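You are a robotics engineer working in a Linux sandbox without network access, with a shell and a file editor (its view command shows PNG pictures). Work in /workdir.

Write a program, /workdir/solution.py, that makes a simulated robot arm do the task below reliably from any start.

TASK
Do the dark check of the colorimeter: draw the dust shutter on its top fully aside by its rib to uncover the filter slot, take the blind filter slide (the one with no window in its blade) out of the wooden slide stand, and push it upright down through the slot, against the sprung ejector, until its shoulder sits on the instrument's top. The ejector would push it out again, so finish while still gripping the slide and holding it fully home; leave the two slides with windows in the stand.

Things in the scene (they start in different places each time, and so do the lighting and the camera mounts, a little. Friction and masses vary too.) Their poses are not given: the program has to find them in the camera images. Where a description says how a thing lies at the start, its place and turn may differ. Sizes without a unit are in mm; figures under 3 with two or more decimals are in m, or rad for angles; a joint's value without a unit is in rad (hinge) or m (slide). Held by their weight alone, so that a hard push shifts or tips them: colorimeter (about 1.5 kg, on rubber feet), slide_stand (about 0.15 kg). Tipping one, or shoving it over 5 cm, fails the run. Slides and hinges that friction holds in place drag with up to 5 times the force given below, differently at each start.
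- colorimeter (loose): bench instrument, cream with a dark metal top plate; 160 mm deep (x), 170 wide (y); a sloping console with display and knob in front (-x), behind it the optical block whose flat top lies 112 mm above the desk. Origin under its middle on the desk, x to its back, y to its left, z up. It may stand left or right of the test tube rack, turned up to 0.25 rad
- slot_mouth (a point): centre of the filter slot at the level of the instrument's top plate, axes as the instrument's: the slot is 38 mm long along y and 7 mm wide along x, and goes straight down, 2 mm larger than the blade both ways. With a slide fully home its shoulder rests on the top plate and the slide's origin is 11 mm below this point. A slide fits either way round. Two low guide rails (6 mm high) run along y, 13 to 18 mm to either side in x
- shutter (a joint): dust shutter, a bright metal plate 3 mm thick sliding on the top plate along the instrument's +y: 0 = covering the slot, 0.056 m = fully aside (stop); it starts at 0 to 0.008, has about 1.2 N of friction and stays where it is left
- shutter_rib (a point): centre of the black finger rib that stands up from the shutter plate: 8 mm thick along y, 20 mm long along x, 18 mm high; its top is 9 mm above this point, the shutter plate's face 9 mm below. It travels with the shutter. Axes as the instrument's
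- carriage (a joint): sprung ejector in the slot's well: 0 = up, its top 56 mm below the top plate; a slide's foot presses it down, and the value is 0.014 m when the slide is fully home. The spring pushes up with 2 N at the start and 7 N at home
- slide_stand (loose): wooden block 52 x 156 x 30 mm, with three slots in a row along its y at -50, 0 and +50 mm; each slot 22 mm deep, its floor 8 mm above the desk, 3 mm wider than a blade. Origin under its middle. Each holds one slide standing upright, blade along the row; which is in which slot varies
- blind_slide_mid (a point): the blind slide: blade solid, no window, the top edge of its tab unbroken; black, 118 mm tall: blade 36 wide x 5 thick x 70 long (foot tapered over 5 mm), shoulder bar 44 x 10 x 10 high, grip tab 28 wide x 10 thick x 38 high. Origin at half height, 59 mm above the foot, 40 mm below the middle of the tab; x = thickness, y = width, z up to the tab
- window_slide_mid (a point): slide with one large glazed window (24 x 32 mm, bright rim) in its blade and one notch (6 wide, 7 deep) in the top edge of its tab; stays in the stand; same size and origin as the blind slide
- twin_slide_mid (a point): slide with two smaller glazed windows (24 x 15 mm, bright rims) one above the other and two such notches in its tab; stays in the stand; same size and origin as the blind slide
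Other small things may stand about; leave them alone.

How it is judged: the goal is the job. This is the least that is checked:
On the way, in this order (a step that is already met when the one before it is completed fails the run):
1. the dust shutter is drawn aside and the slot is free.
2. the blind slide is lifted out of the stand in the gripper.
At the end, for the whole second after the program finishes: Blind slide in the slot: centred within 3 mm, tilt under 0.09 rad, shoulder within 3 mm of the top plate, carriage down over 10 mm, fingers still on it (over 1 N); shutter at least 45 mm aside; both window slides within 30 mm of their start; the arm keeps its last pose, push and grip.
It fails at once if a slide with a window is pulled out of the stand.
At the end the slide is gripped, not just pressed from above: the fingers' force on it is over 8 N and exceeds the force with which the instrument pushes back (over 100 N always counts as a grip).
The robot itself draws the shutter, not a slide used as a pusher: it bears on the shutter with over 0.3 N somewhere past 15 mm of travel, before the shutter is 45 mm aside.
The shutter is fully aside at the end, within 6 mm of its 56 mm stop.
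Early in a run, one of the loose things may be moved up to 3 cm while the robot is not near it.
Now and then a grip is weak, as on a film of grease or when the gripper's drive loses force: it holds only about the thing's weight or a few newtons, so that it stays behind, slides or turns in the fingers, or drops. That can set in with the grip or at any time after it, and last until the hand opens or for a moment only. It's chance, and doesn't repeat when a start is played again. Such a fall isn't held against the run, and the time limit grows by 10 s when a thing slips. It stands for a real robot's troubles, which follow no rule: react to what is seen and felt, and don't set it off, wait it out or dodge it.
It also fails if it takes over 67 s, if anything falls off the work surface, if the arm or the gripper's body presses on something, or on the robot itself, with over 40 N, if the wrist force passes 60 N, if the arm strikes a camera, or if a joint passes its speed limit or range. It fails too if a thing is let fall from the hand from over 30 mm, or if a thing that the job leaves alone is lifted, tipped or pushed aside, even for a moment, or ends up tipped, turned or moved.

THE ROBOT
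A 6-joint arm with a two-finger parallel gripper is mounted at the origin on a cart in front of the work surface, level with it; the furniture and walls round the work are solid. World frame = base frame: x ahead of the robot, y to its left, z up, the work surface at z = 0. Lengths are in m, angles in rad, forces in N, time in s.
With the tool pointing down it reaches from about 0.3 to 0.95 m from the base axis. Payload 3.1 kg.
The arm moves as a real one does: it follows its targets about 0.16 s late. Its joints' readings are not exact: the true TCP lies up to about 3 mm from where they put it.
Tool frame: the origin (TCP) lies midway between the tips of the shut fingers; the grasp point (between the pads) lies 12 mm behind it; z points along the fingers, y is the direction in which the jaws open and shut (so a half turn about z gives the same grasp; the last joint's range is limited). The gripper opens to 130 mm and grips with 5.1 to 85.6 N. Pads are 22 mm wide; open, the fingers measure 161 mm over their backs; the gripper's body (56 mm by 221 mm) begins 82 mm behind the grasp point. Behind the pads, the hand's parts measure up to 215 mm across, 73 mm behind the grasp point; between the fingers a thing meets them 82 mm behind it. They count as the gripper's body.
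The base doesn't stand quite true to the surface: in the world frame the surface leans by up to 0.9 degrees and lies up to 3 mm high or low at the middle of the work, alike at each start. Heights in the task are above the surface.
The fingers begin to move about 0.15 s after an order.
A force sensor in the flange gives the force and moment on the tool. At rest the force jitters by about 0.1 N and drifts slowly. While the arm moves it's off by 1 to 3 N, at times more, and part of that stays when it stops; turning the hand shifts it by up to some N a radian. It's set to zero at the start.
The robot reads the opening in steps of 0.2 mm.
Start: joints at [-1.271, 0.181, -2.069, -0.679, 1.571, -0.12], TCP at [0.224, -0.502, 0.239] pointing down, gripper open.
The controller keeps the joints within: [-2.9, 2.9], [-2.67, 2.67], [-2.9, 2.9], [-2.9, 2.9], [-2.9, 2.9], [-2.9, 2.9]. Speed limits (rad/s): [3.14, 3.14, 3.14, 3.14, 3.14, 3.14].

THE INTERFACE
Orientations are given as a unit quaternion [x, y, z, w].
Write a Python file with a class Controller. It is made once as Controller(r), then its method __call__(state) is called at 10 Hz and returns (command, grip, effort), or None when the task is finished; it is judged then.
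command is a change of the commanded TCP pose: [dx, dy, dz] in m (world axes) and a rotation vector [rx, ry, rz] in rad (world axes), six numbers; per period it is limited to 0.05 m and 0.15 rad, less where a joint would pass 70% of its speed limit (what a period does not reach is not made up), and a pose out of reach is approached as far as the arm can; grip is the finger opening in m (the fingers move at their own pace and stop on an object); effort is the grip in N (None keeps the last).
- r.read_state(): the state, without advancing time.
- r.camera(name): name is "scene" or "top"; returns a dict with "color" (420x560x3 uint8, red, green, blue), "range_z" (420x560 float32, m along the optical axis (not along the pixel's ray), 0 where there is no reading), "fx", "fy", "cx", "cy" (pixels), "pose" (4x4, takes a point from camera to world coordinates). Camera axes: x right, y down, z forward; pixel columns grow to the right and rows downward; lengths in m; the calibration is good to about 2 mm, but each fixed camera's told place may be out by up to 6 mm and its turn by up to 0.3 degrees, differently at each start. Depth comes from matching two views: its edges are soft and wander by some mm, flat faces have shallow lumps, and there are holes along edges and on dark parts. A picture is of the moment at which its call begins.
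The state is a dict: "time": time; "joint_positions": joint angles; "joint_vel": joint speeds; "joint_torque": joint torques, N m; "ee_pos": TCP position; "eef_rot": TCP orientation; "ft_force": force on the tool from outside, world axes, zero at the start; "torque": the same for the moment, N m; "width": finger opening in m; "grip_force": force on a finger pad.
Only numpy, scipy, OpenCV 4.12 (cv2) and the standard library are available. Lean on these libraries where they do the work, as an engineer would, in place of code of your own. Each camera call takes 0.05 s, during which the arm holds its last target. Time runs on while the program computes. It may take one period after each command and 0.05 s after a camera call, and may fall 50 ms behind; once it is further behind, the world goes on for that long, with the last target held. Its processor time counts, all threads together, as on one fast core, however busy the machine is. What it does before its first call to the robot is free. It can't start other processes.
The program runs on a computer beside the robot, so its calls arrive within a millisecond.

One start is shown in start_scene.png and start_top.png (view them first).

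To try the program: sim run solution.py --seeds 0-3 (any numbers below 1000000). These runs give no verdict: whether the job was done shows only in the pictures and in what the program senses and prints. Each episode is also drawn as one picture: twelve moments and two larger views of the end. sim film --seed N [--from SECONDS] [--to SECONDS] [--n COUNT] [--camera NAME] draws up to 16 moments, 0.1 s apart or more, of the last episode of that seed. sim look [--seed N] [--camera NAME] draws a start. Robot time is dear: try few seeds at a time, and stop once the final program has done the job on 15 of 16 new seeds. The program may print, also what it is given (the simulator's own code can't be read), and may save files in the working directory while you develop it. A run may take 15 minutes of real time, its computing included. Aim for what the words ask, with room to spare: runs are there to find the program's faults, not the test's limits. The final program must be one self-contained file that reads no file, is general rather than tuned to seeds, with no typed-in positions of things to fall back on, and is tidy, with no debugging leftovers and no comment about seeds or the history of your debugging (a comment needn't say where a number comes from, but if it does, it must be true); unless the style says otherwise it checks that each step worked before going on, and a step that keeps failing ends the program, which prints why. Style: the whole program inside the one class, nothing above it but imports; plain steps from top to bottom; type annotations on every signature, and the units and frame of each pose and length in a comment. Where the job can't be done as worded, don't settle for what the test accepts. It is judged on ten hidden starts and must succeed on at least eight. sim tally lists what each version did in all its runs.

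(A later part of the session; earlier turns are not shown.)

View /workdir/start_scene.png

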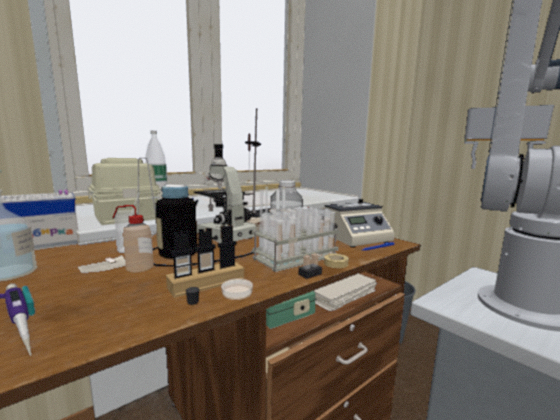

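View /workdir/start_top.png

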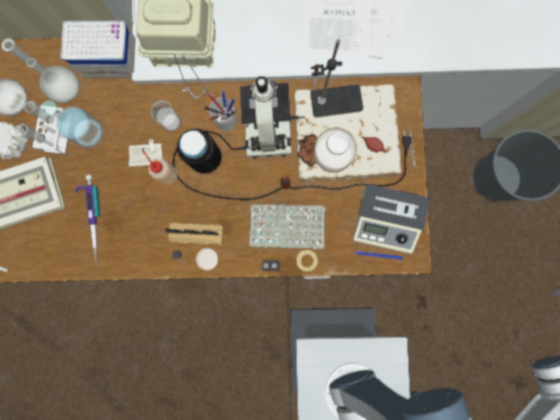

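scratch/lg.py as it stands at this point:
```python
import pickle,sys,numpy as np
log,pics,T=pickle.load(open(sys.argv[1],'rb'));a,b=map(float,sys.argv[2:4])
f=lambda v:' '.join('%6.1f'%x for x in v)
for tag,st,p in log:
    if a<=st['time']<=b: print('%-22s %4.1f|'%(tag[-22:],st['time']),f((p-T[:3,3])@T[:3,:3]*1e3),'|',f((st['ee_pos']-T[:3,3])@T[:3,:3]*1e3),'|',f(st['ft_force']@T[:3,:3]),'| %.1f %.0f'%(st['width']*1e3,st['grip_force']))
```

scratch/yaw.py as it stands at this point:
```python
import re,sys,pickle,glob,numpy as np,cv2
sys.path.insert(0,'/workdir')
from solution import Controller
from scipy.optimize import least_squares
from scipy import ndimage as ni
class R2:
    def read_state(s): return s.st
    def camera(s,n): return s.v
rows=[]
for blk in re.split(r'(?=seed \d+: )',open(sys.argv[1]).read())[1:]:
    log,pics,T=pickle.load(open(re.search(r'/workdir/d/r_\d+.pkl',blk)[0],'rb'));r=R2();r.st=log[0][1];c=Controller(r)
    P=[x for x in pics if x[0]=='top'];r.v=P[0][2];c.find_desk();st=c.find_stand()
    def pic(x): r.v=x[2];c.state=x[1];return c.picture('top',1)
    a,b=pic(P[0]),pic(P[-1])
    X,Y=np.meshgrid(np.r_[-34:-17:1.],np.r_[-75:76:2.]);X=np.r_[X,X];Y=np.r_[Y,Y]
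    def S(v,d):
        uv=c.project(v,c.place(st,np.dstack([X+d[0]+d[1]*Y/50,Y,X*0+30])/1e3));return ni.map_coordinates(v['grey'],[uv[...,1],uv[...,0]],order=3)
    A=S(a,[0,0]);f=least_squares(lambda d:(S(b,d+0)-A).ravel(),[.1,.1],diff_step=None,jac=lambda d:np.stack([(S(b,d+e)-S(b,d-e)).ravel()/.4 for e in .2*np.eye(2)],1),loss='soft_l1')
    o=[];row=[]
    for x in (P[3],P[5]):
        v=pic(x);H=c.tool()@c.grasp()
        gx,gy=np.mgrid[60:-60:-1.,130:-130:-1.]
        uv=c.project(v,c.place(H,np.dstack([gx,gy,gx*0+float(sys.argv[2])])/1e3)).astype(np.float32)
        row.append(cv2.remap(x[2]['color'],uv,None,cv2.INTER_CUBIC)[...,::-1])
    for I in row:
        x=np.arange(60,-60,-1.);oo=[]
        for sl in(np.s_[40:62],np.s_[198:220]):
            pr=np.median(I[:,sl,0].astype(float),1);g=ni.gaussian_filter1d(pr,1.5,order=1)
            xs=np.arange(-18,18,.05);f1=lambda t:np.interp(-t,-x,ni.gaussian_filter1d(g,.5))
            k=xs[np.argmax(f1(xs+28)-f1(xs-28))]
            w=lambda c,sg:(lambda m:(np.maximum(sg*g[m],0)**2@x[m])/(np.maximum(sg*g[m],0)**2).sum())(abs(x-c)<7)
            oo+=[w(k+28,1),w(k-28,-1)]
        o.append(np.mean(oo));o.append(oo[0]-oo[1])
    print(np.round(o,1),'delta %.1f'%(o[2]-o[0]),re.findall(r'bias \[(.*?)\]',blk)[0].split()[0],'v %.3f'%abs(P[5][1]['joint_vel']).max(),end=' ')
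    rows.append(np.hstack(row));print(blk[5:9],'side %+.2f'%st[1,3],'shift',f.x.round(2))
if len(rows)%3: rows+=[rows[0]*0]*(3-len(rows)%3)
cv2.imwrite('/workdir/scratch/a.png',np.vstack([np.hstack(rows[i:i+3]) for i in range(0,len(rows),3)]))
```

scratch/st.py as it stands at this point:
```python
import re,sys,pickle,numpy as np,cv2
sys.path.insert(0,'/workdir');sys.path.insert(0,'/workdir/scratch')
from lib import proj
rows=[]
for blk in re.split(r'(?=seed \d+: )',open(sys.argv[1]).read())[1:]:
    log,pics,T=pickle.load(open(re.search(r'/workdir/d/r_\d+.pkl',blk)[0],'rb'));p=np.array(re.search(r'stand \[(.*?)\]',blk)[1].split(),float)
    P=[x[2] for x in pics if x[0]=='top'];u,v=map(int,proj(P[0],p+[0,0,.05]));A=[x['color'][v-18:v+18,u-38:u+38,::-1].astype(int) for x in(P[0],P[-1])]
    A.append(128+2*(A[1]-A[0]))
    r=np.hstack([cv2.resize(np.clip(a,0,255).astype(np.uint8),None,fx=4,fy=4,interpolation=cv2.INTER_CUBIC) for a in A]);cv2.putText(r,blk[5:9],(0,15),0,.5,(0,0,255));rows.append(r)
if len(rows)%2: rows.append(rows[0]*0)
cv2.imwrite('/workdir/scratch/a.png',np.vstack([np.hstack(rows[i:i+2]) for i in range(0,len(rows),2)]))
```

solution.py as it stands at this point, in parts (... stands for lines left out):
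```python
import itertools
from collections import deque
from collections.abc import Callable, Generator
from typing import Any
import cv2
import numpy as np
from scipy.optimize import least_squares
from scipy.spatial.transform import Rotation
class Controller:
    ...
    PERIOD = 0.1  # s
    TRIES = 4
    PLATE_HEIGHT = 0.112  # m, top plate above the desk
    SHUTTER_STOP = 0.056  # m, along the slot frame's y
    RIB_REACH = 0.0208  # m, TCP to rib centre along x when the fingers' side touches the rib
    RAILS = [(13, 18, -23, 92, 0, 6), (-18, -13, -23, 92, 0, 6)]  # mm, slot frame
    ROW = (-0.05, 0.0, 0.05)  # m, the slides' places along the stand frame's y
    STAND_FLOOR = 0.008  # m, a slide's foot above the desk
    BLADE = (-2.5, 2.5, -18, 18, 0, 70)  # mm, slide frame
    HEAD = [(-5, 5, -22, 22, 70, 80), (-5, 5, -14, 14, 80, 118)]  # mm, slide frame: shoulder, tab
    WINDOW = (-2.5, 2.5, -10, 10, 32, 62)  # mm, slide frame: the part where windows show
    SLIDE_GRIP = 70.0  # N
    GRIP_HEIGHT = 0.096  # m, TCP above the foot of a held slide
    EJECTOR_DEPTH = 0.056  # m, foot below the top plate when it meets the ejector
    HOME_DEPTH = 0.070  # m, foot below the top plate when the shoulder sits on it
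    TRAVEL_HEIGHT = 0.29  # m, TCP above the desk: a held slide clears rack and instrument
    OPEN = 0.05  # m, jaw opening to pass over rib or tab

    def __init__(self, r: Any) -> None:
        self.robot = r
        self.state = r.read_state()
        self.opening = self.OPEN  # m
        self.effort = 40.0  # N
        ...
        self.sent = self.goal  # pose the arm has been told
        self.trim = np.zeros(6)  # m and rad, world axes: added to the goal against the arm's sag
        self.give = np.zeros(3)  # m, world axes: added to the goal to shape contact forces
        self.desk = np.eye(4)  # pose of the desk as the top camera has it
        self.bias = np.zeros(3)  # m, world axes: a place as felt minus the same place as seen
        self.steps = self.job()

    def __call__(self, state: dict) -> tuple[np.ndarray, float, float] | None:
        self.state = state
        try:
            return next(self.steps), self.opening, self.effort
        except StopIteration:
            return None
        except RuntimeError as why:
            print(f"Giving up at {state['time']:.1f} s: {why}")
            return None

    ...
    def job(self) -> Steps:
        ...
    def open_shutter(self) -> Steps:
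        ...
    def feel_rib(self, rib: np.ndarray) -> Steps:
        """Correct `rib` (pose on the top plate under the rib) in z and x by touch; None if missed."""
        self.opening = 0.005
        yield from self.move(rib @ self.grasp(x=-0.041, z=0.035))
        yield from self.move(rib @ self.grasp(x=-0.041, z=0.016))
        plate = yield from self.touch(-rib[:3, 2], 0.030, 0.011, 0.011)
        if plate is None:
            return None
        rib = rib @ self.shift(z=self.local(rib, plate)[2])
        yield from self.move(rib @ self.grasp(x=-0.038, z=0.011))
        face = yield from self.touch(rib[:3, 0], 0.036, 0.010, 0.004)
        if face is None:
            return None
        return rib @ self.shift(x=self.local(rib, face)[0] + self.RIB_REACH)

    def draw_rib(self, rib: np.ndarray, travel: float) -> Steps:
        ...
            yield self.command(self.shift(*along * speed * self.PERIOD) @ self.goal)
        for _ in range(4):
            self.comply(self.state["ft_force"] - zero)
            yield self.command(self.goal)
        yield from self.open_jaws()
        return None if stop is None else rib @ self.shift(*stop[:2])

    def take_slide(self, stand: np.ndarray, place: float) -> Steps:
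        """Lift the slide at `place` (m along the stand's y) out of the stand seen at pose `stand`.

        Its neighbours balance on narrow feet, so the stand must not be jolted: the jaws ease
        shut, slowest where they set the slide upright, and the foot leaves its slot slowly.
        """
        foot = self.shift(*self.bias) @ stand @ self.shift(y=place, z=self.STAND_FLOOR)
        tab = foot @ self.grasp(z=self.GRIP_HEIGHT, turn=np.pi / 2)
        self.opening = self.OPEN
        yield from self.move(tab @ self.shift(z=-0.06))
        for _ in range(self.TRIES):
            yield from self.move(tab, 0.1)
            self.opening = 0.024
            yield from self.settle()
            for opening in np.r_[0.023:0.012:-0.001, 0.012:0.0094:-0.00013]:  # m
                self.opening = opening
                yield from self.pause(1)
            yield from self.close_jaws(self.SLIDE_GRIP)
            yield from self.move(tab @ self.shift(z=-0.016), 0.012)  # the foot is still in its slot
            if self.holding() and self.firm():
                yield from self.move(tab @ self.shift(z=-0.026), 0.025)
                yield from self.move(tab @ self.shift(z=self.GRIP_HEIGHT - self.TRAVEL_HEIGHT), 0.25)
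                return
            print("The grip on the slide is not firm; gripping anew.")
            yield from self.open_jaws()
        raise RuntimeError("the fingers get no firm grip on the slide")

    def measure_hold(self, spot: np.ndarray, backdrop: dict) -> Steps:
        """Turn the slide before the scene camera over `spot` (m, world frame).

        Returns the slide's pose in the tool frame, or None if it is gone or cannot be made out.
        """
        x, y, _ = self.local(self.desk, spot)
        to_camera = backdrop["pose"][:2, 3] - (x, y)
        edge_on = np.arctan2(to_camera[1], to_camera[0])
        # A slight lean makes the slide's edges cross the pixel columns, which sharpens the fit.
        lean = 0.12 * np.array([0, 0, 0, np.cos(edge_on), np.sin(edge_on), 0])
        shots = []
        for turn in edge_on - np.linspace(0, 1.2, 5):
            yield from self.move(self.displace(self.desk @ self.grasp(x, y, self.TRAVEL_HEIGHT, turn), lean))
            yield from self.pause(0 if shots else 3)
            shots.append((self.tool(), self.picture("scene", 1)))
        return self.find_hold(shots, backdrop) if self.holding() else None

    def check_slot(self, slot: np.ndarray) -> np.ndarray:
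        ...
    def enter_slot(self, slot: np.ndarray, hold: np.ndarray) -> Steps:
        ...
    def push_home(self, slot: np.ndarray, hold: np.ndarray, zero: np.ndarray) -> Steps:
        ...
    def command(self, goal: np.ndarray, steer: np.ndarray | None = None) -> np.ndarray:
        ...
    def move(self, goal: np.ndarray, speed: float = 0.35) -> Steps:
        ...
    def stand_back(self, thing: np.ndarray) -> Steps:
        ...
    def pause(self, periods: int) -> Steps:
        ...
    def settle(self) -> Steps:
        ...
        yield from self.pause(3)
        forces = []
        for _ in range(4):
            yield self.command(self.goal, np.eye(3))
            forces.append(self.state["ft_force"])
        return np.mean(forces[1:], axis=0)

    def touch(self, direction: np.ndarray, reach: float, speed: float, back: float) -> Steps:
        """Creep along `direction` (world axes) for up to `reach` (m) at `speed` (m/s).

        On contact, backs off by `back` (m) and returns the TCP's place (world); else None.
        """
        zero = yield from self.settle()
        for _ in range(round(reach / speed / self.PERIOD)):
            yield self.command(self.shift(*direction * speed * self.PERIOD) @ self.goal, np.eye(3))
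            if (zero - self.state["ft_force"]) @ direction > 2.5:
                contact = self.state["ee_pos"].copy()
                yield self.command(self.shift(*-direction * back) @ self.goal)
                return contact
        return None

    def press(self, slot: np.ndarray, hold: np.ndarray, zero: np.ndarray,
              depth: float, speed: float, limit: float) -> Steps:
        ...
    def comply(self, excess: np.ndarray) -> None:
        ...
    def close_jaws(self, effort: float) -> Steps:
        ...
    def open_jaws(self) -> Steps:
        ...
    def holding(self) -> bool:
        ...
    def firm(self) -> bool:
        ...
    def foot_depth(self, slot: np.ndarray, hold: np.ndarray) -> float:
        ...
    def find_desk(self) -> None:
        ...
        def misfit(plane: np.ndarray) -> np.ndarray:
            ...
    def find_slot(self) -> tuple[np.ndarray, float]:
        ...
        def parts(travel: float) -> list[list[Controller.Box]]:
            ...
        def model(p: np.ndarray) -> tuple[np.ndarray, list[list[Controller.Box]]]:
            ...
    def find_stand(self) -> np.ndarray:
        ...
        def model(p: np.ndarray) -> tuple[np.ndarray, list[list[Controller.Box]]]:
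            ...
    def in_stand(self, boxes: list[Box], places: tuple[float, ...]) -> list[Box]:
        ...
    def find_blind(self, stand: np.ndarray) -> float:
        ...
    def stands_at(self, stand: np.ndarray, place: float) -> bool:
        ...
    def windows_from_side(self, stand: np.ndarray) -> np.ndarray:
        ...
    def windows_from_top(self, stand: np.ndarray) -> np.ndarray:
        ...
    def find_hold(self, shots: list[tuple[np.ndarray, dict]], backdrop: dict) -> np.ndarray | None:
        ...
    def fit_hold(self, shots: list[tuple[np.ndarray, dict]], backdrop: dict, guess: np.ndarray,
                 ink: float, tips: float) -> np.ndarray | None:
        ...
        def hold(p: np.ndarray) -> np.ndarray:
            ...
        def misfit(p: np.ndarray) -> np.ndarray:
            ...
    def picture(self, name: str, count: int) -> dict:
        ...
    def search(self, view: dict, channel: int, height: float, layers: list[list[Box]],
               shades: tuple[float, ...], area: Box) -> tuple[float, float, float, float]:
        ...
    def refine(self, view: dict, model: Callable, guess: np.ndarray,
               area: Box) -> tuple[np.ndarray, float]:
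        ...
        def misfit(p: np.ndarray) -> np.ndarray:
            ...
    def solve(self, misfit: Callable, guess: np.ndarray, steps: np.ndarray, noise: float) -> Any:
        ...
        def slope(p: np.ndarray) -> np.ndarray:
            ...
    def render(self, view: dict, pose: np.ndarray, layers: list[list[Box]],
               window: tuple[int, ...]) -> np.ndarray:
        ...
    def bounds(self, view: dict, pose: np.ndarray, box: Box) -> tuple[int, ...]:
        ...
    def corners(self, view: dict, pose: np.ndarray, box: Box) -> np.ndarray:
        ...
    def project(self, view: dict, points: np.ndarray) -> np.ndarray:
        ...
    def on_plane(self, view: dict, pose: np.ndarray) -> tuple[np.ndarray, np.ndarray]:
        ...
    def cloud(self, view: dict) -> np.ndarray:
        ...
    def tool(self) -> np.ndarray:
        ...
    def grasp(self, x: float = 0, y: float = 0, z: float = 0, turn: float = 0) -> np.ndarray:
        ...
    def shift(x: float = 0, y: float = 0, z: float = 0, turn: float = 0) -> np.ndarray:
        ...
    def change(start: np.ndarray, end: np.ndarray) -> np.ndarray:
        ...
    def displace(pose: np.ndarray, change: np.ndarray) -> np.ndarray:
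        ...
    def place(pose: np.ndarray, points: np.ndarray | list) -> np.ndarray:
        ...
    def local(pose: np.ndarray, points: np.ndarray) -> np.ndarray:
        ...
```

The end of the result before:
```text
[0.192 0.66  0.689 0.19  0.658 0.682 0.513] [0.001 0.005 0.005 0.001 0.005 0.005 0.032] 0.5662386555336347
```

```bash
cd /workdir; python3 - <<'E'
s=open('solution.py').read()
def rep(a,b):
    global s
    assert s.count(a)==1,(s.count(a),a)
    s=s.replace(a,b)
def between(a,b,new):
    global s
    i=s.index(a);j=s.index(b,i);s=s[:i]+new+s[j:]
between("    def take_slide","    def measure_hold",'''    def take_slide(self, stand: np.ndarray, place: float) -> Steps:
        """Lift the slide at `place` (m along the stand's y) out of the stand seen at pose `stand`.

        Its neighbours balance on narrow feet and tip if the stand rocks, so the blade must come
        out without rubbing on its slot.
        """
        foot = self.shift(*self.bias) @ stand @ self.shift(y=place, z=self.STAND_FLOOR)
        tab = foot @ self.grasp(z=self.GRIP_HEIGHT, turn=np.pi / 2)
        across = stand[:3, 0]
        self.opening = self.OPEN
        yield from self.move(tab @ self.shift(z=-0.06))
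        for attempt in range(self.TRIES):
            yield from self.arrive_rising(tab)
            wall = yield from self.ease_shut(across)
            if abs(wall) > 0.3 and attempt < 2:  # N: the blade is pressed against a wall of its slot
                tab = self.shift(*across * np.sign(wall) * 0.0014) @ tab
                for self.opening in np.r_[0.0096:0.012:0.0004, 0.012:0.024:0.003]:  # m
                    yield from self.pause(1)
                continue
            yield from self.close_jaws(self.SLIDE_GRIP)
            yield from self.move(tab @ self.shift(z=-0.016), 0.025)  # the foot is still in its slot
            if self.holding() and self.firm():
                yield from self.move(tab @ self.shift(z=-0.028), 0.04)
                yield from self.move(tab @ self.shift(z=self.GRIP_HEIGHT - self.TRAVEL_HEIGHT), 0.25)
                return
            print("The grip on the slide is not firm; gripping anew.")
            yield from self.open_jaws()
        raise RuntimeError("the fingers get no firm grip on the slide")

''')
rep('''    def touch(self''','''    def arrive_rising(self, goal: np.ndarray) -> Steps:
        """Come to rest on the pose `goal` from below, so that a lift from there goes straight.

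        The arm swings about 1 mm sideways whenever it turns from going down to going up.
        """
        yield from self.move(self.shift(z=-0.005) @ goal, 0.1)
        yield from self.pause(2)
        self.opening = 0.024
        yield from self.move(goal)
        for _ in range(6):
            yield self.command(goal, np.diag([0, 0, 1]))
        yield from self.settle()

    def ease_shut(self, across: np.ndarray) -> Steps:
        """Close lightly on a standing slide's tab, slowest where the pads set the slide upright.

        Returns the largest force (N) felt meanwhile along `across` (world axes), with its sign.
        """
        forces = []
        for self.opening in np.r_[0.022:0.012:-0.002, 0.0118:0.0096:-0.00015, [0.0096] * 3]:  # m
            yield from self.pause(1)
            forces.append(self.state["ft_force"] @ across)
        felt = np.convolve(forces[10:], np.ones(3) / 3, "valid") - np.mean(forces[:10])
        return felt[np.argmax(abs(felt))]

    def touch(self''')
rep("GRIP_HEIGHT = 0.096","GRIP_HEIGHT = 0.100")
rep("OPEN = 0.05 ","OPEN = 0.06 ")
rep("self.opening = 0.005\n","self.opening = 0.006  # m: wide for a sure hit, yet too narrow for the rib to pass\n")
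s=s.replace("for self.opening in np.r_[0.0096:0.012:0.0004, 0.012:0.024:0.003]:  # m\n","for opening in np.r_[0.0096:0.012:0.0004, 0.012:0.024:0.003]:  # m\n                    self.opening = opening\n")
s=s.replace("for self.opening in np.r_[0.022:0.012:-0.002, 0.0118:0.0096:-0.00015, [0.0096] * 3]:  # m\n","for opening in np.r_[0.022:0.012:-0.002, 0.0118:0.0096:-0.00015, [0.0096] * 3]:  # m\n            self.opening = opening\n")
open('solution.py','w').write(s)
t=open('scratch/tail.py').read()
t=t.replace("    def __call__","    def ease_shut(s,a):\n        r=yield from super().ease_shut(a);print(' wall %.2f'%r);return r\n    def __call__")
open('scratch/tail.py','w').write(t)
E
cat > scratch/pk.py <<'E'
import re,sys,pickle,numpy as np
np.set_printoptions(precision=1,suppress=True,linewidth=220,sign=' ',floatmode='fixed')
for f in re.findall(r'/workdir/d/r_\d+.pkl',open(sys.argv[1]).read()):
    log,pics,T=pickle.load(open(f,'rb'))
    i=[k for k,l in enumerate(log) if 'ease_shut' in l[0]][-1];L=log[i:i+26]
    P=np.array([l[1]['ee_pos'] for l in L]);print('err',(P[0]-L[0][2])*1e3);P=(P-P[0])*1e3
    print('x ',P[5:,0]);print('y ',P[5:,1]);print('z ',P[5:,2])
E
cat solution.py scratch/tail.py > dev.py; for s in 203 210 12 15; do sim run dev.py --seeds $s; done > r5.log; grep -v "drawn\|printed\|slot \[\|side\|stand \[" r5.log | sed 's/peaks (.*limit)://'; sim tally | tail -2; python3 scratch/pk.py r5.log; python3 scratch/yaw.py r5.log 200 | sed 's/.*delta/delta/'
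```

```text
seed 203: ran (46.7 s)
   {'wrist_N': 25.12, 'joint_speed': 0.5}
     wall 0.38
     wall 0.25
    37.4 hold [  3.9 -99.8  12.1]
    The slide is home, 67.6 mm deep, held down with 20.6 N.
    /workdir/d/r_2517754.pkl end 45.4
1 run
seed 210: ran (46.56 s, 0.26 s of it while the program computed)
   {'wrist_N': 24.11, 'joint_speed': 0.38}
     wall -0.16
    37.1 hold [   0.4 -102.6    9.2]
    The slide is home, 68.1 mm deep, held down with 19.7 N.
    /workdir/d/r_4031636.pkl end 45.3
1 run
seed 12: ran (50.43 s, 0.33 s of it while the program computed)
   {'wrist_N': 24.28, 'joint_speed': 0.39}
     wall 0.64
     wall 0.21
    40.9 hold [ -4.8 -97.7  -1.6]
    The slide is home, 69.3 mm deep, held down with 21.4 N.
    /workdir/d/r_7973128.pkl end 49.1
1 run
seed 15: ran (43.35 s, 0.15 s of it while the program computed)
   {'wrist_N': 22.99, 'joint_speed': 0.44}
     wall 0.20
    33.8 hold [  1.8 -98.2  12.9]
    The slide is home, 67.1 mm deep, held down with 22.2 N.
    /workdir/d/r_9940262.pkl end 42.0
1 run
version 14, dev.py: 4 runs, on seeds 12,15,203,210; peak wrist force 25 N, highest fall 0 mm, largest shift of a thing to be left alone 1 mm
The program as it stands hasn't run.
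err [-0.3  0.1 -0.7]
x  [-0.0 -0.0 -0.0 -0.0 -0.1 -0.3 -0.2 -0.0  0.1  0.1  0.2  0.2  0.2  0.1  0.1  0.3  0.4  0.3 -0.0  0.1  0.4]
y  [ 0.0  0.0  0.0  0.0 -0.2 -0.3 -0.2 -0.2 -0.1 -0.0 -0.0 -0.0 -0.0 -0.1 -0.1  0.0  0.1  0.1 -0.1 -0.0  0.2]
z  [ 0.0  0.0  0.0 -0.0 -0.1  1.2  3.6  6.3  8.9 11.3 13.3 14.8 15.7 16.7 19.0 22.2 25.3 27.4 31.0 40.1 55.1]
err [-0.2  0.3 -0.7]
x  [ 0.0  0.0  0.0 -0.1 -0.4 -0.3 -0.2 -0.1 -0.0  0.0  0.1  0.1  0.1  0.0  0.0  0.2  0.3  0.2 -0.1 -0.0  0.3]
y  [-0.0 -0.0 -0.0  0.0  0.1  0.1  0.1  0.0  0.1  0.1  0.1  0.1  0.1  0.2  0.2  0.1  0.1  0.2  0.3  0.4  0.4]
z  [ 0.0  0.0  0.0 -0.1 -0.1  1.5  3.8  6.4  8.9 11.3 13.3 14.8 15.7 16.7 19.0 22.2 25.2 27.4 31.0 40.1 55.0]
err [-0.2 -0.1 -0.6]
x  [ 0.0  0.0  0.0  0.0 -0.2 -0.3 -0.2 -0.1  0.1  0.1  0.2  0.2  0.1  0.0  0.1  0.2  0.3  0.2 -0.1  0.0  0.4]
y  [-0.0  0.0 -0.0 -0.0  0.0  0.3  0.3  0.3  0.2  0.2  0.1  0.0  0.0  0.0  0.0 -0.0 -0.1 -0.0  0.0  0.0 -0.1]
z  [ 0.0  0.0  0.0 -0.0  0.0  1.4  3.7  6.3  8.9 11.3 13.3 14.8 15.7 16.7 19.0 22.2 25.3 27.4 31.0 40.1 55.1]
err [ 0.1 -0.0 -0.5]
x  [-0.0 -0.0 -0.0 -0.0  0.2 -0.2 -0.1  0.0  0.0  0.1  0.1  0.1  0.1  0.1  0.1  0.2  0.3  0.2 -0.0  0.1  0.5]
y  [ 0.0  0.0  0.0  0.1  0.2 -0.1  0.0  0.1  0.1  0.1  0.1  0.0 -0.0 -0.1 -0.1 -0.0  0.1 -0.0 -0.2 -0.3 -0.1]
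z  [ 0.0  0.0 -0.0  0.0  0.3  0.7  3.2  6.1  8.8 11.2 13.3 14.8 15.6 16.6 18.9 22.1 25.2 27.3 30.8 39.9 55.2]
delta -2.9 3.9 v 0.021 203: side +0.41 shift [-0.25  0.31]
delta 1.2 0.4 v 0.029 210: side -0.11 shift [ 0.01 -0.  ]
delta -1.3 3.5 v 0.028 12:  side -0.10 shift [-0.4   0.14]
delta -1.3 0.8 v 0.025 15:  side +0.51 shift [0.09 0.01]
```

```bash
cd /workdir; mv dev.py r4.log r5.log scratch/; sim run solution.py --seeds 300-307 > scratch/r6.log; grep -v "drawn\|printed" scratch/r6.log | sed 's/peaks (.*limit)://' ; sim tally | tail -1
```

```text
seed 300: ran (50.29 s, 0.14 s of it while the program computed)
   {'wrist_N': 23.97, 'joint_speed': 0.4}
    The slide is home, 67.7 mm deep, held down with 18.8 N.
seed 301: ran (46.38 s, 0.23 s of it while the program computed)
   {'wrist_N': 21.79, 'joint_speed': 0.39}
    The slide is home, 69.1 mm deep, held down with 20.9 N.
seed 302: ran (55.92 s, 0.07 s of it while the program computed)
   {'wrist_N': 23.44, 'joint_speed': 0.38}
    The grip on the slide is not firm; gripping anew.
    The slide is home, 67.3 mm deep, held down with 21.0 N.
seed 303: ran (44.88 s, 0.23 s of it while the program computed)
   {'wrist_N': 23.8, 'joint_speed': 0.39}
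    The slide is home, 67.5 mm deep, held down with 22.9 N.
seed 304: ran (41.87 s, 0.12 s of it while the program computed)
   {'wrist_N': 23.84, 'joint_speed': 0.49}
    The slide is home, 68.1 mm deep, held down with 19.0 N.
seed 305: ran (49.03 s, 0.17 s of it while the program computed)
   {'wrist_N': 25.01, 'joint_speed': 0.38}
    The slide is home, 67.6 mm deep, held down with 23.0 N.
seed 306: ran (44.78 s, 0.12 s of it while the program computed)
   {'wrist_N': 24.19, 'joint_speed': 0.38}
    The slide is home, 67.9 mm deep, held down with 23.1 N.
seed 307: ran (41.88 s, 0.13 s of it while the program computed)
   {'wrist_N': 21.78, 'joint_speed': 0.43}
    The slide is home, 69.6 mm deep, held down with 17.1 N.
8 run
version 15, solution.py as it stands: 8 runs, on seeds 300-307; peak wrist force 25 N, highest fall 7 mm, largest shift of a thing to be left alone 18 mm
```

```bash
cd /workdir; cat > scratch/mont.py <<'E'
import re,cv2,sys,numpy as np
F=re.findall(r'picture: (\S+)',''.join(open(f).read() for f in sys.argv[1:]));T=[]
for f in F:
    J=cv2.imread(f);I=J[675+175:675+325,600+140:600+440];I=(255*(I/255)**.7).astype(np.uint8);I=cv2.resize(I,(493,230),interpolation=cv2.INTER_CUBIC);cv2.putText(I,f[-7:-4],(0,20),0,.6,(0,0,255),2)
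    T.append(np.vstack([I,cv2.resize(J[675+200:675+290,130:470],(493,131),interpolation=cv2.INTER_CUBIC)]))
cv2.imwrite('/workdir/scratch/a.png',np.vstack([np.hstack(T[i:i+4]) for i in range(0,len(T),4)]))
E
python3 scratch/mont.py scratch/r6.log
```

View /workdir/scratch/a.png

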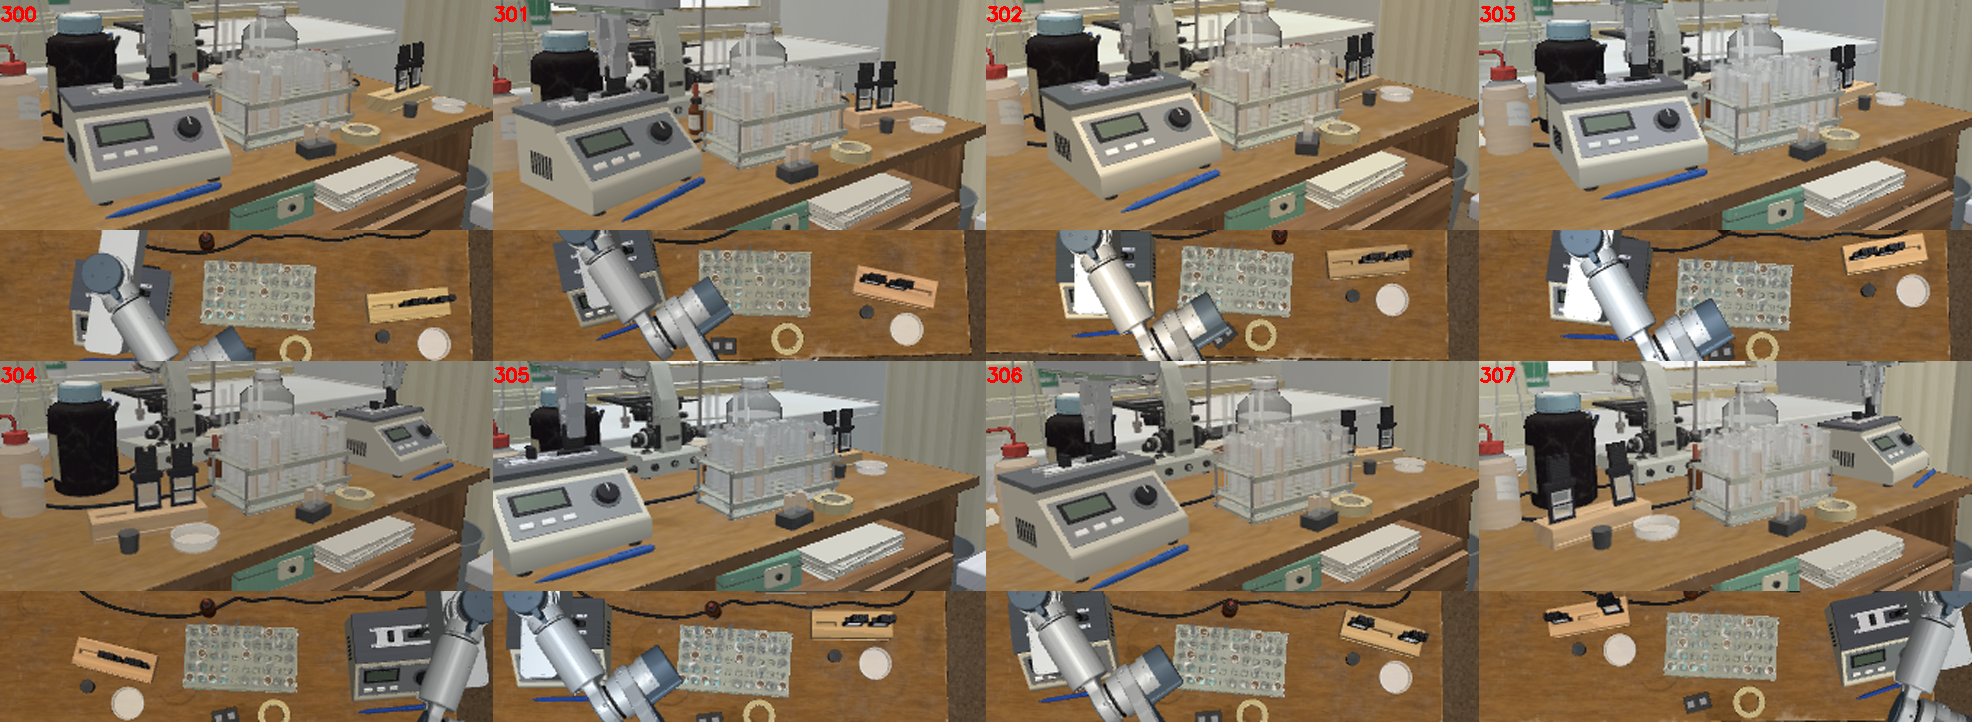

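```bash
cd /workdir; cat solution.py scratch/tail.py > scratch/dev.py; sim run scratch/dev.py --seeds 307 > scratch/r7.log; grep -v "drawn\|printed\|slot \[\|side" scratch/r7.log; sim tally | tail -2; python3 scratch/pk.py scratch/r7.log; python3 scratch/yaw.py scratch/r7.log 200 | sed 's/.*delta/delta/'; python3 scratch/lg.py $(grep -o '/workdir/d/r_[0-9]*.pkl' scratch/r7.log) 23.5 29 | cut -c8-; sim film --seed 307 --from 24.5 --to 29 --n 16; python3 - <<'E'
import cv2,numpy as np,glob,os
f=max(glob.glob('/workdir/pics/part_*_307.png'),key=os.path.getmtime);I=cv2.imread(f)
T=[]
for i in range(4):
  for j in range(4):
    a=I[i*225:(i+1)*225,j*300:(j+1)*300];c=cv2.resize((255*(a[100:160,70:135]/255)**.6).astype(np.uint8),None,fx=6,fy=6,interpolation=cv2.INTER_CUBIC);c[:14,:80]=a[:14,:80];T.append(c)
cv2.imwrite('/workdir/scratch/a.png',np.vstack([np.hstack(T[i:i+4]) for i in range(0,16,4)]))
E
```

View /workdir/scratch/a.png

```text
seed 307: ran (41.94 s, 0.14 s of it while the program computed)
  peaks (forces smoothed over 0.04 s; joint_speed as a share of its limit): {'wrist_N': 21.77, 'joint_speed': 0.43}
    15.5 stand [ 5.413e-01  4.433e-01 -5.000e-04] 0.166 bias [ 0.6 -9.3  1.8]
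    18.4 stand [ 5.412e-01  4.433e-01 -5.000e-04] 0.166 bias [ 0.6 -9.3  1.8]
     wall 0.07
    32.2 hold [   3.7 -100.1    7.2]
    The slide is home, 69.6 mm deep, held down with 17.3 N.
    /workdir/d/r_6443425.pkl end 40.6
1 run
version 14, scratch/dev.py: 5 runs, on seeds 12,15,203,210,307; peak wrist force 25 N, highest fall 0 mm, largest shift of a thing to be left alone 18 mm
version 15, solution.py as it stands: 8 runs, on seeds 300-307; peak wrist force 25 N, highest fall 7 mm, largest shift of a thing to be left alone 18 mm
err [-0.2 -0.3 -0.8]
x  [-0.0 -0.0  0.0 -0.1 -0.2 -1.2 -1.6 -1.1 -0.5 -0.2 -0.0  0.1  0.1  0.0  0.1  0.2  0.4  0.3  0.0  0.1  0.4]
y  [-0.0 -0.0 -0.0 -0.0 -0.1 -0.8 -1.2 -0.8 -0.5 -0.3 -0.1 -0.1 -0.0 -0.0  0.0  0.1  0.1  0.0 -0.2 -0.2 -0.0]
z  [-0.0 -0.0  0.0 -0.0 -0.0  0.1  1.7  5.0  8.2 11.0 13.2 14.8 15.8 16.8 19.1 22.3 25.5 27.6 31.0 40.1 55.4]
delta -0.2 0.6 v 0.023 307: side +0.44 shift [-1.1   0.17]
ease_shut/pause 23.5|  128.7  572.1   -4.0 |  128.6  572.9   -2.7 |   -2.5   -6.2   -0.1 | 24.1 0
ease_shut/pause 23.6|  128.7  572.1   -4.0 |  128.5  573.0   -2.9 |   -2.6   -6.4   -0.6 | 24.1 0
ease_shut/pause 23.7|  128.7  572.1   -4.0 |  128.5  572.9   -3.4 |   -2.1   -6.5   -0.4 | 22.7 0
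ease_shut/pause 23.8|  128.7  572.1   -4.0 |  128.6  572.6   -3.9 |   -2.2   -6.2   -0.3 | 20.8 0
ease_shut/pause 23.9|  128.7  572.1   -4.0 |  128.6  572.3   -4.1 |   -2.4   -6.1   -0.5 | 18.8 0
ease_shut/pause 24.0|  128.7  572.1   -4.0 |  128.7  572.2   -4.3 |   -2.2   -6.1   -0.0 | 16.9 0
ease_shut/pause 24.1|  128.7  572.1   -4.0 |  128.7  572.1   -4.4 |   -2.4   -6.2   -0.1 | 14.7 0
ease_shut/pause 24.2|  128.7  572.1   -4.0 |  128.6  572.0   -4.5 |   -2.8   -6.2   -0.3 | 12.6 0
ease_shut/pause 24.3|  128.7  572.1   -4.0 |  128.6  572.0   -4.5 |   -2.4   -6.3   -0.3 | 11.8 0
ease_shut/pause 24.4|  128.7  572.1   -4.0 |  128.6  572.0   -4.5 |   -2.5   -6.4   -0.2 | 11.6 0
ease_shut/pause 24.5|  128.7  572.1   -4.0 |  128.6  572.0   -4.5 |   -2.3   -6.1   -0.5 | 11.4 0
ease_shut/pause 24.6|  128.7  572.1   -4.0 |  128.6  572.0   -4.5 |   -2.5   -6.4   -0.1 | 11.3 0
ease_shut/pause 24.7|  128.7  572.1   -4.0 |  128.6  572.0   -4.5 |   -2.5   -6.0    0.1 | 11.1 0
ease_shut/pause 24.8|  128.7  572.1   -4.0 |  128.5  571.9   -4.6 |   -2.2   -6.3   -0.2 | 10.9 0
ease_shut/pause 24.9|  128.7  572.1   -4.0 |  128.5  571.9   -4.8 |   -2.4   -5.9   -0.3 | 10.9 0
ease_shut/pause 25.0|  128.7  572.1   -4.0 |  128.4  571.9   -4.8 |   -2.3   -6.2   -0.4 | 10.7 0
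ease_shut/pause 25.1|  128.7  572.1   -4.0 |  128.4  571.9   -4.8 |   -2.3   -6.2   -0.2 | 10.5 0
ease_shut/pause 25.2|  128.7  572.1   -4.0 |  128.4  571.9   -4.8 |   -2.8   -6.3   -0.1 | 10.3 0
ease_shut/pause 25.3|  128.7  572.1   -4.0 |  128.4  571.9   -4.8 |   -2.1   -6.0    0.1 | 10.3 0
ease_shut/pause 25.4|  128.7  572.1   -4.0 |  128.4  571.9   -4.8 |   -2.5   -6.1   -0.4 | 10.1 0
ease_shut/pause 25.5|  128.7  572.1   -4.0 |  128.5  571.8   -4.8 |   -2.4   -6.2   -0.2 | 9.9 5
ease_shut/pause 25.6|  128.7  572.1   -4.0 |  128.5  571.8   -4.8 |   -2.4   -6.2   -0.1 | 9.9 10
ease_shut/pause 25.7|  128.7  572.1   -4.0 |  128.5  571.8   -4.8 |   -2.4   -6.0   -0.4 | 9.9 14
lose_jaws/pause 25.8|  128.7  572.1   -4.0 |  128.5  571.8   -4.8 |   -2.3   -6.1   -0.4 | 9.9 14
lose_jaws/pause 25.9|  128.7  572.1   -4.0 |  128.5  571.8   -4.8 |   -2.2   -6.2   -0.4 | 9.9 14
lose_jaws/pause 26.0|  128.7  572.1   -4.0 |  128.5  571.8   -4.8 |   -2.4   -6.3   -0.3 | 9.7 70
lose_jaws/pause 26.1|  128.7  572.1   -4.0 |  128.5  571.8   -4.8 |   -2.2   -6.1   -0.1 | 9.7 70
lose_jaws/pause 26.2|  128.7  572.1   -4.0 |  128.5  571.8   -4.8 |   -2.3   -6.1    0.1 | 9.7 70
ide/move        26.3|  128.7  572.1   -3.6 |  128.5  571.8   -4.8 |   -2.4   -6.0   -0.3 | 9.7 70
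ide/move        26.4|  128.7  572.1   -2.3 |  128.5  571.8   -4.8 |   -2.5   -6.2   -0.5 | 9.7 70
ide/move        26.5|  128.7  572.1   -0.5 |  128.4  571.8   -4.8 |   -2.1   -6.1    0.9 | 9.7 70
ide/move        26.6|  128.7  572.1    1.6 |  128.2  571.7   -4.9 |   -1.2   -5.8    2.8 | 9.7 70
ide/move        26.7|  128.7  572.1    4.0 |  127.1  571.2   -4.7 |   -1.9   -5.8   -0.5 | 9.7 70
ide/move        26.8|  128.7  572.1    6.4 |  126.7  570.9   -3.1 |   -2.2   -6.1   -1.0 | 9.7 70
ide/move        26.9|  128.7  572.1    8.5 |  127.2  571.2    0.2 |   -1.7   -5.5   -0.3 | 9.7 70
ide/move        27.0|  128.7  572.1   10.3 |  127.8  571.5    3.4 |   -1.6   -5.9   -0.5 | 9.7 70
ide/move        27.1|  128.7  572.1   11.6 |  128.1  571.6    6.2 |   -2.4   -6.2   -1.1 | 9.7 70
ide/move        27.2|  128.7  572.1   12.0 |  128.3  571.7    8.4 |   -2.5   -6.3   -1.0 | 9.7 70
ide/move        27.3|  128.7  572.1   13.2 |  128.4  571.8   10.0 |   -2.3   -6.2   -0.8 | 9.7 70
ide/move        27.4|  128.7  572.1   16.2 |  128.4  571.8   11.0 |   -2.2   -6.0   -0.7 | 9.7 70
ide/move        27.5|  128.7  572.1   19.8 |  128.4  571.8   12.0 |   -2.3   -6.4   -0.7 | 9.7 70
ide/move        27.6|  128.7  572.1   22.8 |  128.4  571.8   14.3 |   -2.5   -6.1   -0.9 | 9.7 70
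ide/move        27.7|  128.7  572.1   24.0 |  128.5  571.9   17.5 |   -2.4   -6.0   -0.9 | 9.7 70
ide/move        27.8|  128.7  572.1   28.5 |  128.7  571.9   20.7 |   -2.0   -6.6   -1.1 | 9.7 70
ide/move        27.9|  128.7  572.1   40.8 |  128.5  571.8   22.8 |   -2.2   -7.0   -0.9 | 9.7 70
ide/move        28.0|  128.7  572.1   59.0 |  128.2  571.7   26.2 |   -1.8   -6.4   -1.4 | 9.7 70
ide/move        28.1|  128.7  572.1   81.0 |  128.2  571.7   35.3 |   -0.7   -5.3   -2.5 | 9.7 70
ide/move        28.2|  128.7  572.1  105.0 |  128.5  571.8   50.6 |   -1.5   -7.1   -0.9 | 9.7 70
ide/move        28.3|  128.7  572.1  129.0 |  128.7  571.9   70.3 |   -1.7   -6.8   -1.3 | 9.7 70
ide/move        28.4|  128.7  572.1  151.0 |  128.9  572.0   93.0 |   -3.2   -6.6   -2.8 | 9.7 70
ide/move        28.5|  128.7  572.1  169.2 |  129.1  572.1  116.6 |   -1.6   -5.4   -1.8 | 9.7 70
ide/move        28.6|  128.7  572.1  181.5 |  129.2  572.1  139.4 |   -1.6   -6.5   -0.8 | 9.7 70
ide/move        28.7|  128.7  572.1  186.0 |  129.1  572.2  159.2 |   -2.9   -6.6    1.8 | 9.7 70
_hold/move      28.8|  127.6  567.4  185.8 |  129.1  572.1  174.2 |   -2.3   -5.0    1.0 | 9.7 70
_hold/move      28.9|  124.6  554.2  185.4 |  128.6  572.1  182.3 |   -2.1   -5.9   -0.5 | 9.7 70
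_hold/move      29.0|  120.1  534.1  184.7 |  127.5  569.6  184.8 |   -3.5   -5.1   -3.2 | 9.7 70
picture: /workdir/pics/part_4_307.png
```

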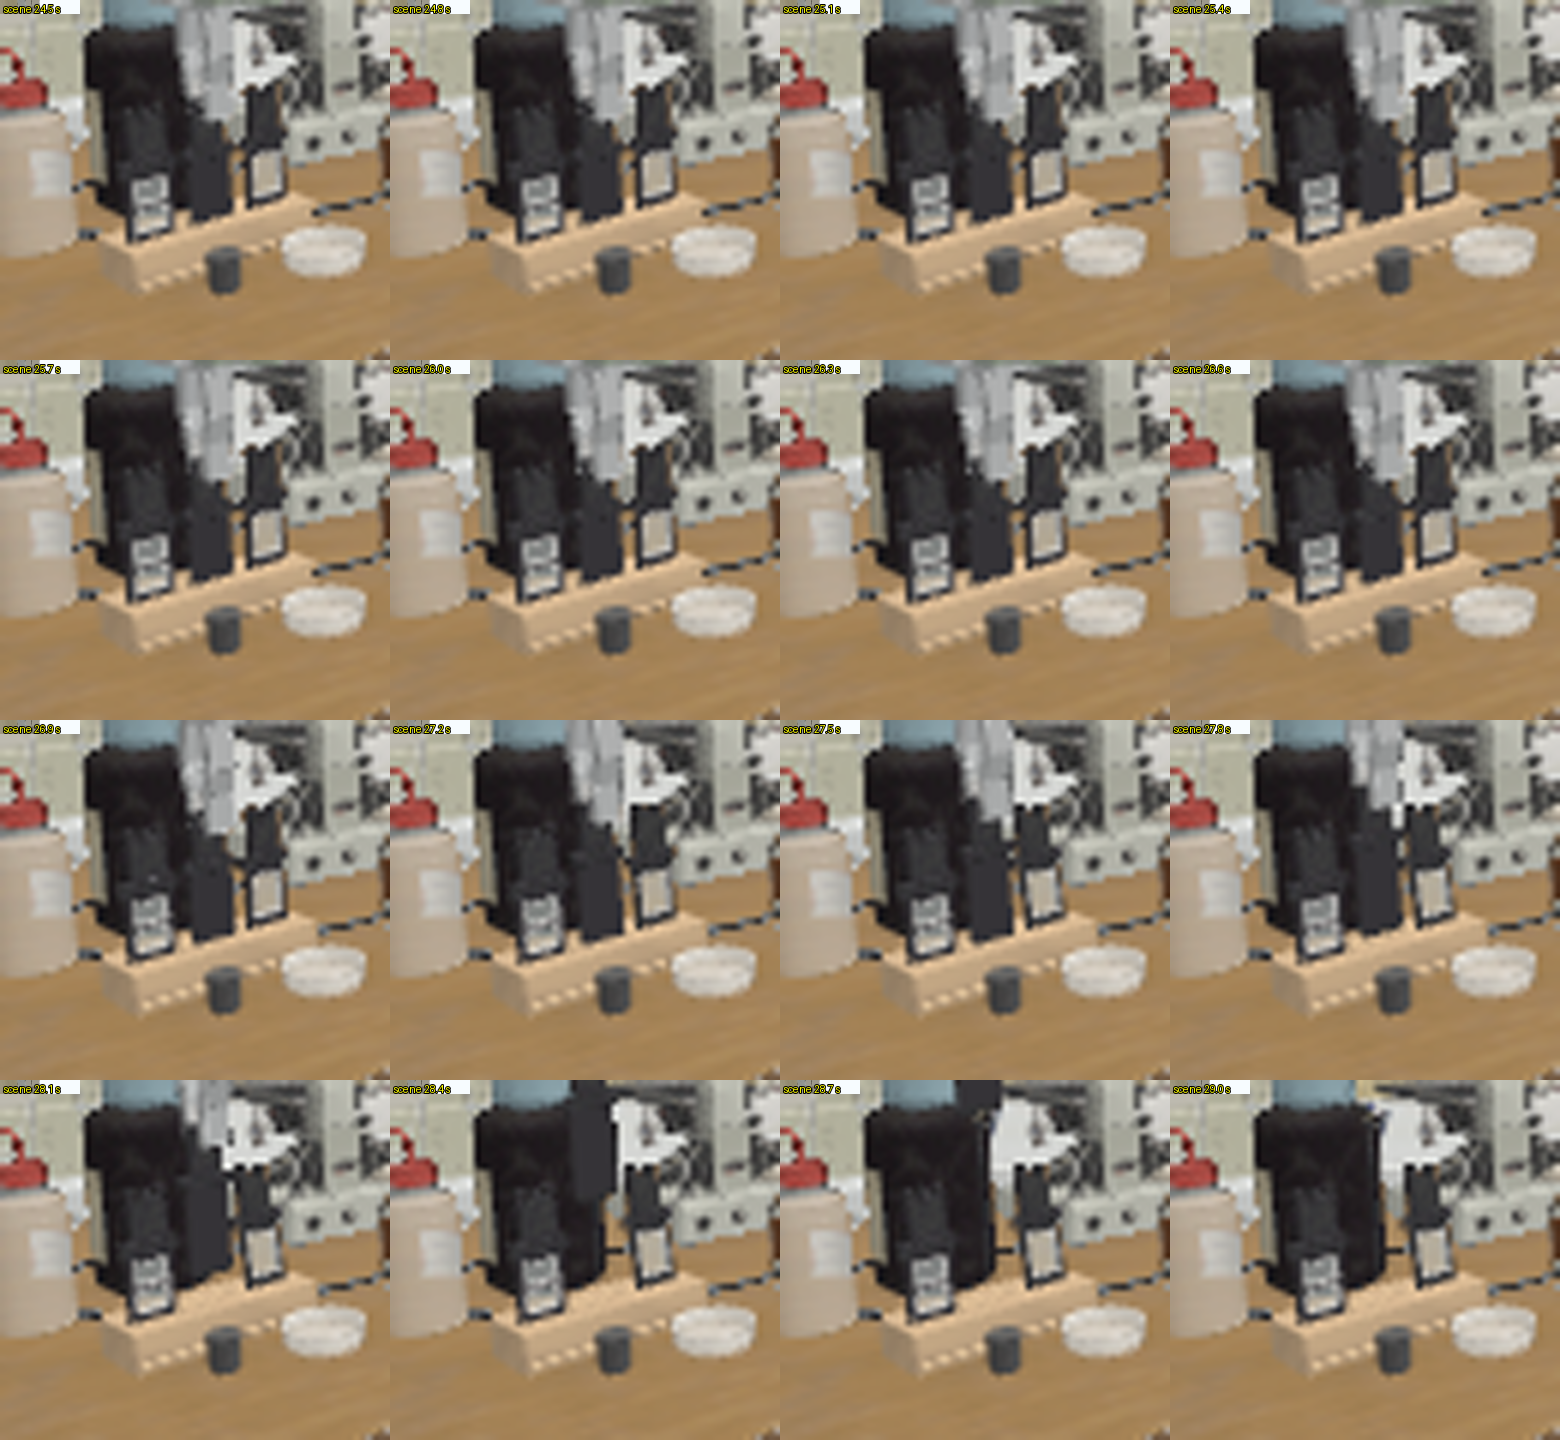

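```bash
cd /workdir; python3 - <<'E'
s=open('solution.py').read()
a='''        yield from self.pause(2)
        self.opening = 0.024
        yield from self.move(goal)
        for _ in range(6):
            yield self.command(goal, np.diag([0, 0, 1]))
        yield from self.settle()
'''
assert a in s
s=s.replace(a,'''        yield from self.settle()
        yield from self.move(goal)
        yield from self.pause(6)
''')
a='''            yield from self.arrive_rising(tab)
'''
s=s.replace(a,a+'''            self.opening = 0.024
            yield from self.pause(2)
''')
open('solution.py','w').write(s)
E
cat solution.py scratch/tail.py > scratch/dev.py; for s in 307 210 12; do sim run scratch/dev.py --seeds $s; done > scratch/r8.log; grep -v "drawn\|printed\|slot \[\|side\|stand \[" scratch/r8.log; sim tally | tail -2; python3 scratch/pk.py scratch/r8.log; python3 scratch/yaw.py scratch/r8.log 200 | sed 's/.*delta/delta/'; python3 scratch/lg.py $(grep -o '/workdir/d/r_[0-9]*.pkl' scratch/r8.log|head -1) 21.5 24.5 | cut -c8-
```

```text
seed 307: ran (41.88 s, 0.08 s of it while the program computed)
  peaks (forces smoothed over 0.04 s; joint_speed as a share of its limit): {'wrist_N': 21.77, 'joint_speed': 0.43}
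     wall -0.11
    32.2 hold [   3.2 -101.    10.2]
    The slide is home, 69.9 mm deep, held down with 17.9 N.
    /workdir/d/r_1332150.pkl end 40.6
1 run
seed 210: ran (52.08 s, 0.07 s of it while the program computed)
  peaks (forces smoothed over 0.04 s; joint_speed as a share of its limit): {'wrist_N': 24.15, 'joint_speed': 0.38}
     wall 0.23
    The grip on the slide is not firm; gripping anew.
     wall -0.12
    43.2 hold [   1.  -100.5   11.4]
    The slide is home, 64.0 mm deep, held down with 21.3 N.
    /workdir/d/r_8664136.pkl end 50.8
1 run
seed 12: ran (50.27 s, 0.27 s of it while the program computed)
  peaks (forces smoothed over 0.04 s; joint_speed as a share of its limit): {'wrist_N': 24.62, 'joint_speed': 0.39}
     wall 0.64
     wall 0.11
    40.9 hold [ -5.8 -97.9   0.1]
    The slide is home, 69.2 mm deep, held down with 19.9 N.
    /workdir/d/r_3916986.pkl end 49.0
1 run
version 16, scratch/dev.py: 3 runs, on seeds 12,210,307; peak wrist force 25 N, highest fall 0 mm, largest shift of a thing to be left alone 1 mm
The program as it stands hasn't run.
err [-0.2  0.2 -0.1]
x  [ 0.0  0.0  0.0 -0.2 -0.1 -0.0  0.0  0.0  0.1  0.1  0.1  0.1  0.1 -0.0  0.0  0.1  0.2  0.1 -0.2 -0.1  0.2]
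y  [-0.0 -0.0 -0.0 -0.1 -0.1 -0.0  0.0  0.0  0.0  0.1  0.1  0.1  0.0 -0.0 -0.0  0.1  0.1  0.1 -0.1 -0.1  0.1]
z  [-0.0  0.0  0.0  0.1  1.0  2.7  4.7  6.9  9.3 11.5 13.4 14.9 15.7 16.7 18.9 22.2 25.3 27.4 30.9 39.9 55.2]
err [-0.1  0.1 -0.2]
x  [ 0.0  0.0 -0.0 -0.2 -0.1 -0.0  0.0  0.1  0.1  0.1  0.1  0.2  0.1  0.0  0.1  0.2  0.3  0.2 -0.1 -0.0  0.3]
y  [ 0.0  0.0  0.0  0.1  0.0  0.0  0.0  0.0  0.0  0.1  0.1  0.2  0.2  0.2  0.2  0.2  0.1  0.2  0.3  0.4  0.5]
z  [ 0.0  0.0 -0.0  0.2  1.2  2.7  4.7  6.9  9.3 11.5 13.4 14.8 15.7 16.7 19.0 22.2 25.2 27.4 31.0 40.1 55.0]
err [-0.3  0.2 -0.4]
x  [-0.0 -0.0 -0.0 -0.1 -0.1 -0.0  0.0  0.0  0.1  0.1  0.1  0.2  0.1  0.1  0.0  0.2  0.3  0.2 -0.1 -0.0  0.3]
y  [-0.0  0.0  0.0  0.0  0.0  0.0  0.0  0.0  0.0  0.0 -0.0 -0.0 -0.0  0.0  0.0 -0.0 -0.1 -0.0  0.1  0.0 -0.1]
z  [-0.0 -0.0  0.0  0.2  1.2  2.7  4.6  6.9  9.2 11.5 13.4 14.8 15.7 16.8 19.0 22.1 25.2 27.4 31.0 40.1 55.0]
delta -0.2 0.6 v 0.023 307: side +0.44 shift [-0.04  0.01]
delta 1.2 0.4 v 0.029 210: side -0.11 shift [-0.01 -0.01]
delta -1.3 3.7 v 0.028 12:  side -0.10 shift [0.02 0.02]
ive_rising/move 21.5|  129.6  571.7   -2.2 |  130.0  572.5   18.3 |   -2.0   -6.8   -0.1 | 59.9 0
ive_rising/move 21.6|  129.6  571.7   -7.2 |  129.9  572.5    9.2 |   -1.4   -5.0   -0.3 | 59.9 0
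ive_rising/move 21.7|  129.6  571.7   -9.0 |  129.8  572.4    1.4 |   -1.7   -6.2   -0.2 | 59.9 0
ng/settle/pause 21.8|  129.6  571.7   -9.0 |  129.8  572.4   -4.5 |   -2.6   -6.5   -0.7 | 59.9 0
ng/settle/pause 21.9|  129.6  571.7   -9.0 |  129.8  572.4   -7.7 |   -1.9   -6.1   -0.4 | 59.9 0
ng/settle/pause 22.0|  129.6  571.7   -9.0 |  129.9  572.5   -8.7 |   -2.2   -6.0   -0.3 | 59.9 0
e_rising/settle 22.1|  129.6  571.7   -9.0 |  130.0  572.5   -8.9 |   -2.1   -5.6   -0.0 | 59.9 0
e_rising/settle 22.2|  129.6  571.7   -9.0 |  130.0  572.5   -8.9 |   -2.0   -5.8   -0.0 | 59.9 0
e_rising/settle 22.3|  129.6  571.7   -9.0 |  129.9  572.3   -9.1 |   -2.5   -5.8    0.2 | 59.9 0
e_rising/settle 22.4|  129.6  571.7   -9.0 |  130.0  571.6   -9.3 |   -2.0   -6.3    0.5 | 59.9 0
ive_rising/move 22.5|  129.6  571.7   -6.5 |  129.9  571.1   -9.4 |   -1.8   -6.3    0.4 | 59.9 0
ive_rising/move 22.6|  129.5  571.7   -4.0 |  129.6  571.2   -9.6 |   -2.1   -6.1   -0.1 | 59.9 0
ve_rising/pause 22.7|  129.5  571.7   -4.0 |  129.6  571.5   -9.2 |   -1.4   -6.2   -0.3 | 59.9 0
ve_rising/pause 22.8|  129.5  571.7   -4.0 |  129.0  571.5   -7.3 |   -2.1   -5.5   -0.4 | 59.9 0
ve_rising/pause 22.9|  129.5  571.7   -4.0 |  128.5  571.5   -6.2 |   -2.1   -6.2    0.0 | 59.9 0
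ve_rising/pause 23.0|  129.5  571.7   -4.0 |  128.3  571.5   -5.7 |   -2.5   -6.2   -0.5 | 59.9 0
ve_rising/pause 23.1|  129.5  571.7   -4.0 |  128.6  571.6   -5.1 |   -2.3   -5.5   -0.5 | 59.9 0
ve_rising/pause 23.2|  129.5  571.7   -4.0 |  128.9  571.8   -4.7 |   -2.6   -5.7   -0.3 | 59.9 0
ide/pause       23.3|  129.5  571.7   -4.0 |  129.1  571.8   -4.4 |   -2.6   -5.9   -0.4 | 59.9 0
ide/pause       23.4|  129.5  571.7   -4.0 |  129.2  571.9   -4.3 |   -2.7   -6.0   -0.2 | 59.9 0
ease_shut/pause 23.5|  129.5  571.7   -4.0 |  129.2  571.9   -4.2 |   -2.6   -6.1   -0.2 | 53.5 0
ease_shut/pause 23.6|  129.5  571.7   -4.0 |  129.3  571.9   -4.2 |   -2.5   -6.2   -0.5 | 30.5 0
ease_shut/pause 23.7|  129.5  571.7   -4.0 |  129.3  571.9   -4.2 |   -2.4   -6.1   -0.3 | 23.5 0
ease_shut/pause 23.8|  129.5  571.7   -4.0 |  129.3  571.9   -4.2 |   -2.3   -6.0   -0.2 | 21.0 0
ease_shut/pause 23.9|  129.5  571.7   -4.0 |  129.3  571.9   -4.2 |   -2.6   -5.9   -0.4 | 18.8 0
ease_shut/pause 24.0|  129.5  571.7   -4.0 |  129.3  571.9   -4.1 |   -2.3   -6.0   -0.3 | 16.9 0
ease_shut/pause 24.1|  129.5  571.7   -4.0 |  129.3  571.9   -4.1 |   -2.4   -6.1   -0.3 | 14.7 0
ease_shut/pause 24.2|  129.5  571.7   -4.0 |  129.3  571.9   -4.1 |   -2.7   -6.1   -0.3 | 12.6 0
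ease_shut/pause 24.3|  129.5  571.7   -4.0 |  129.3  571.9   -4.1 |   -2.4   -6.2   -0.4 | 11.8 0
ease_shut/pause 24.4|  129.5  571.7   -4.0 |  129.3  571.9   -4.1 |   -2.5   -6.2   -0.3 | 11.6 0
ease_shut/pause 24.5|  129.5  571.7   -4.0 |  129.3  571.9   -4.1 |   -2.4   -6.0   -0.6 | 11.4 0
```

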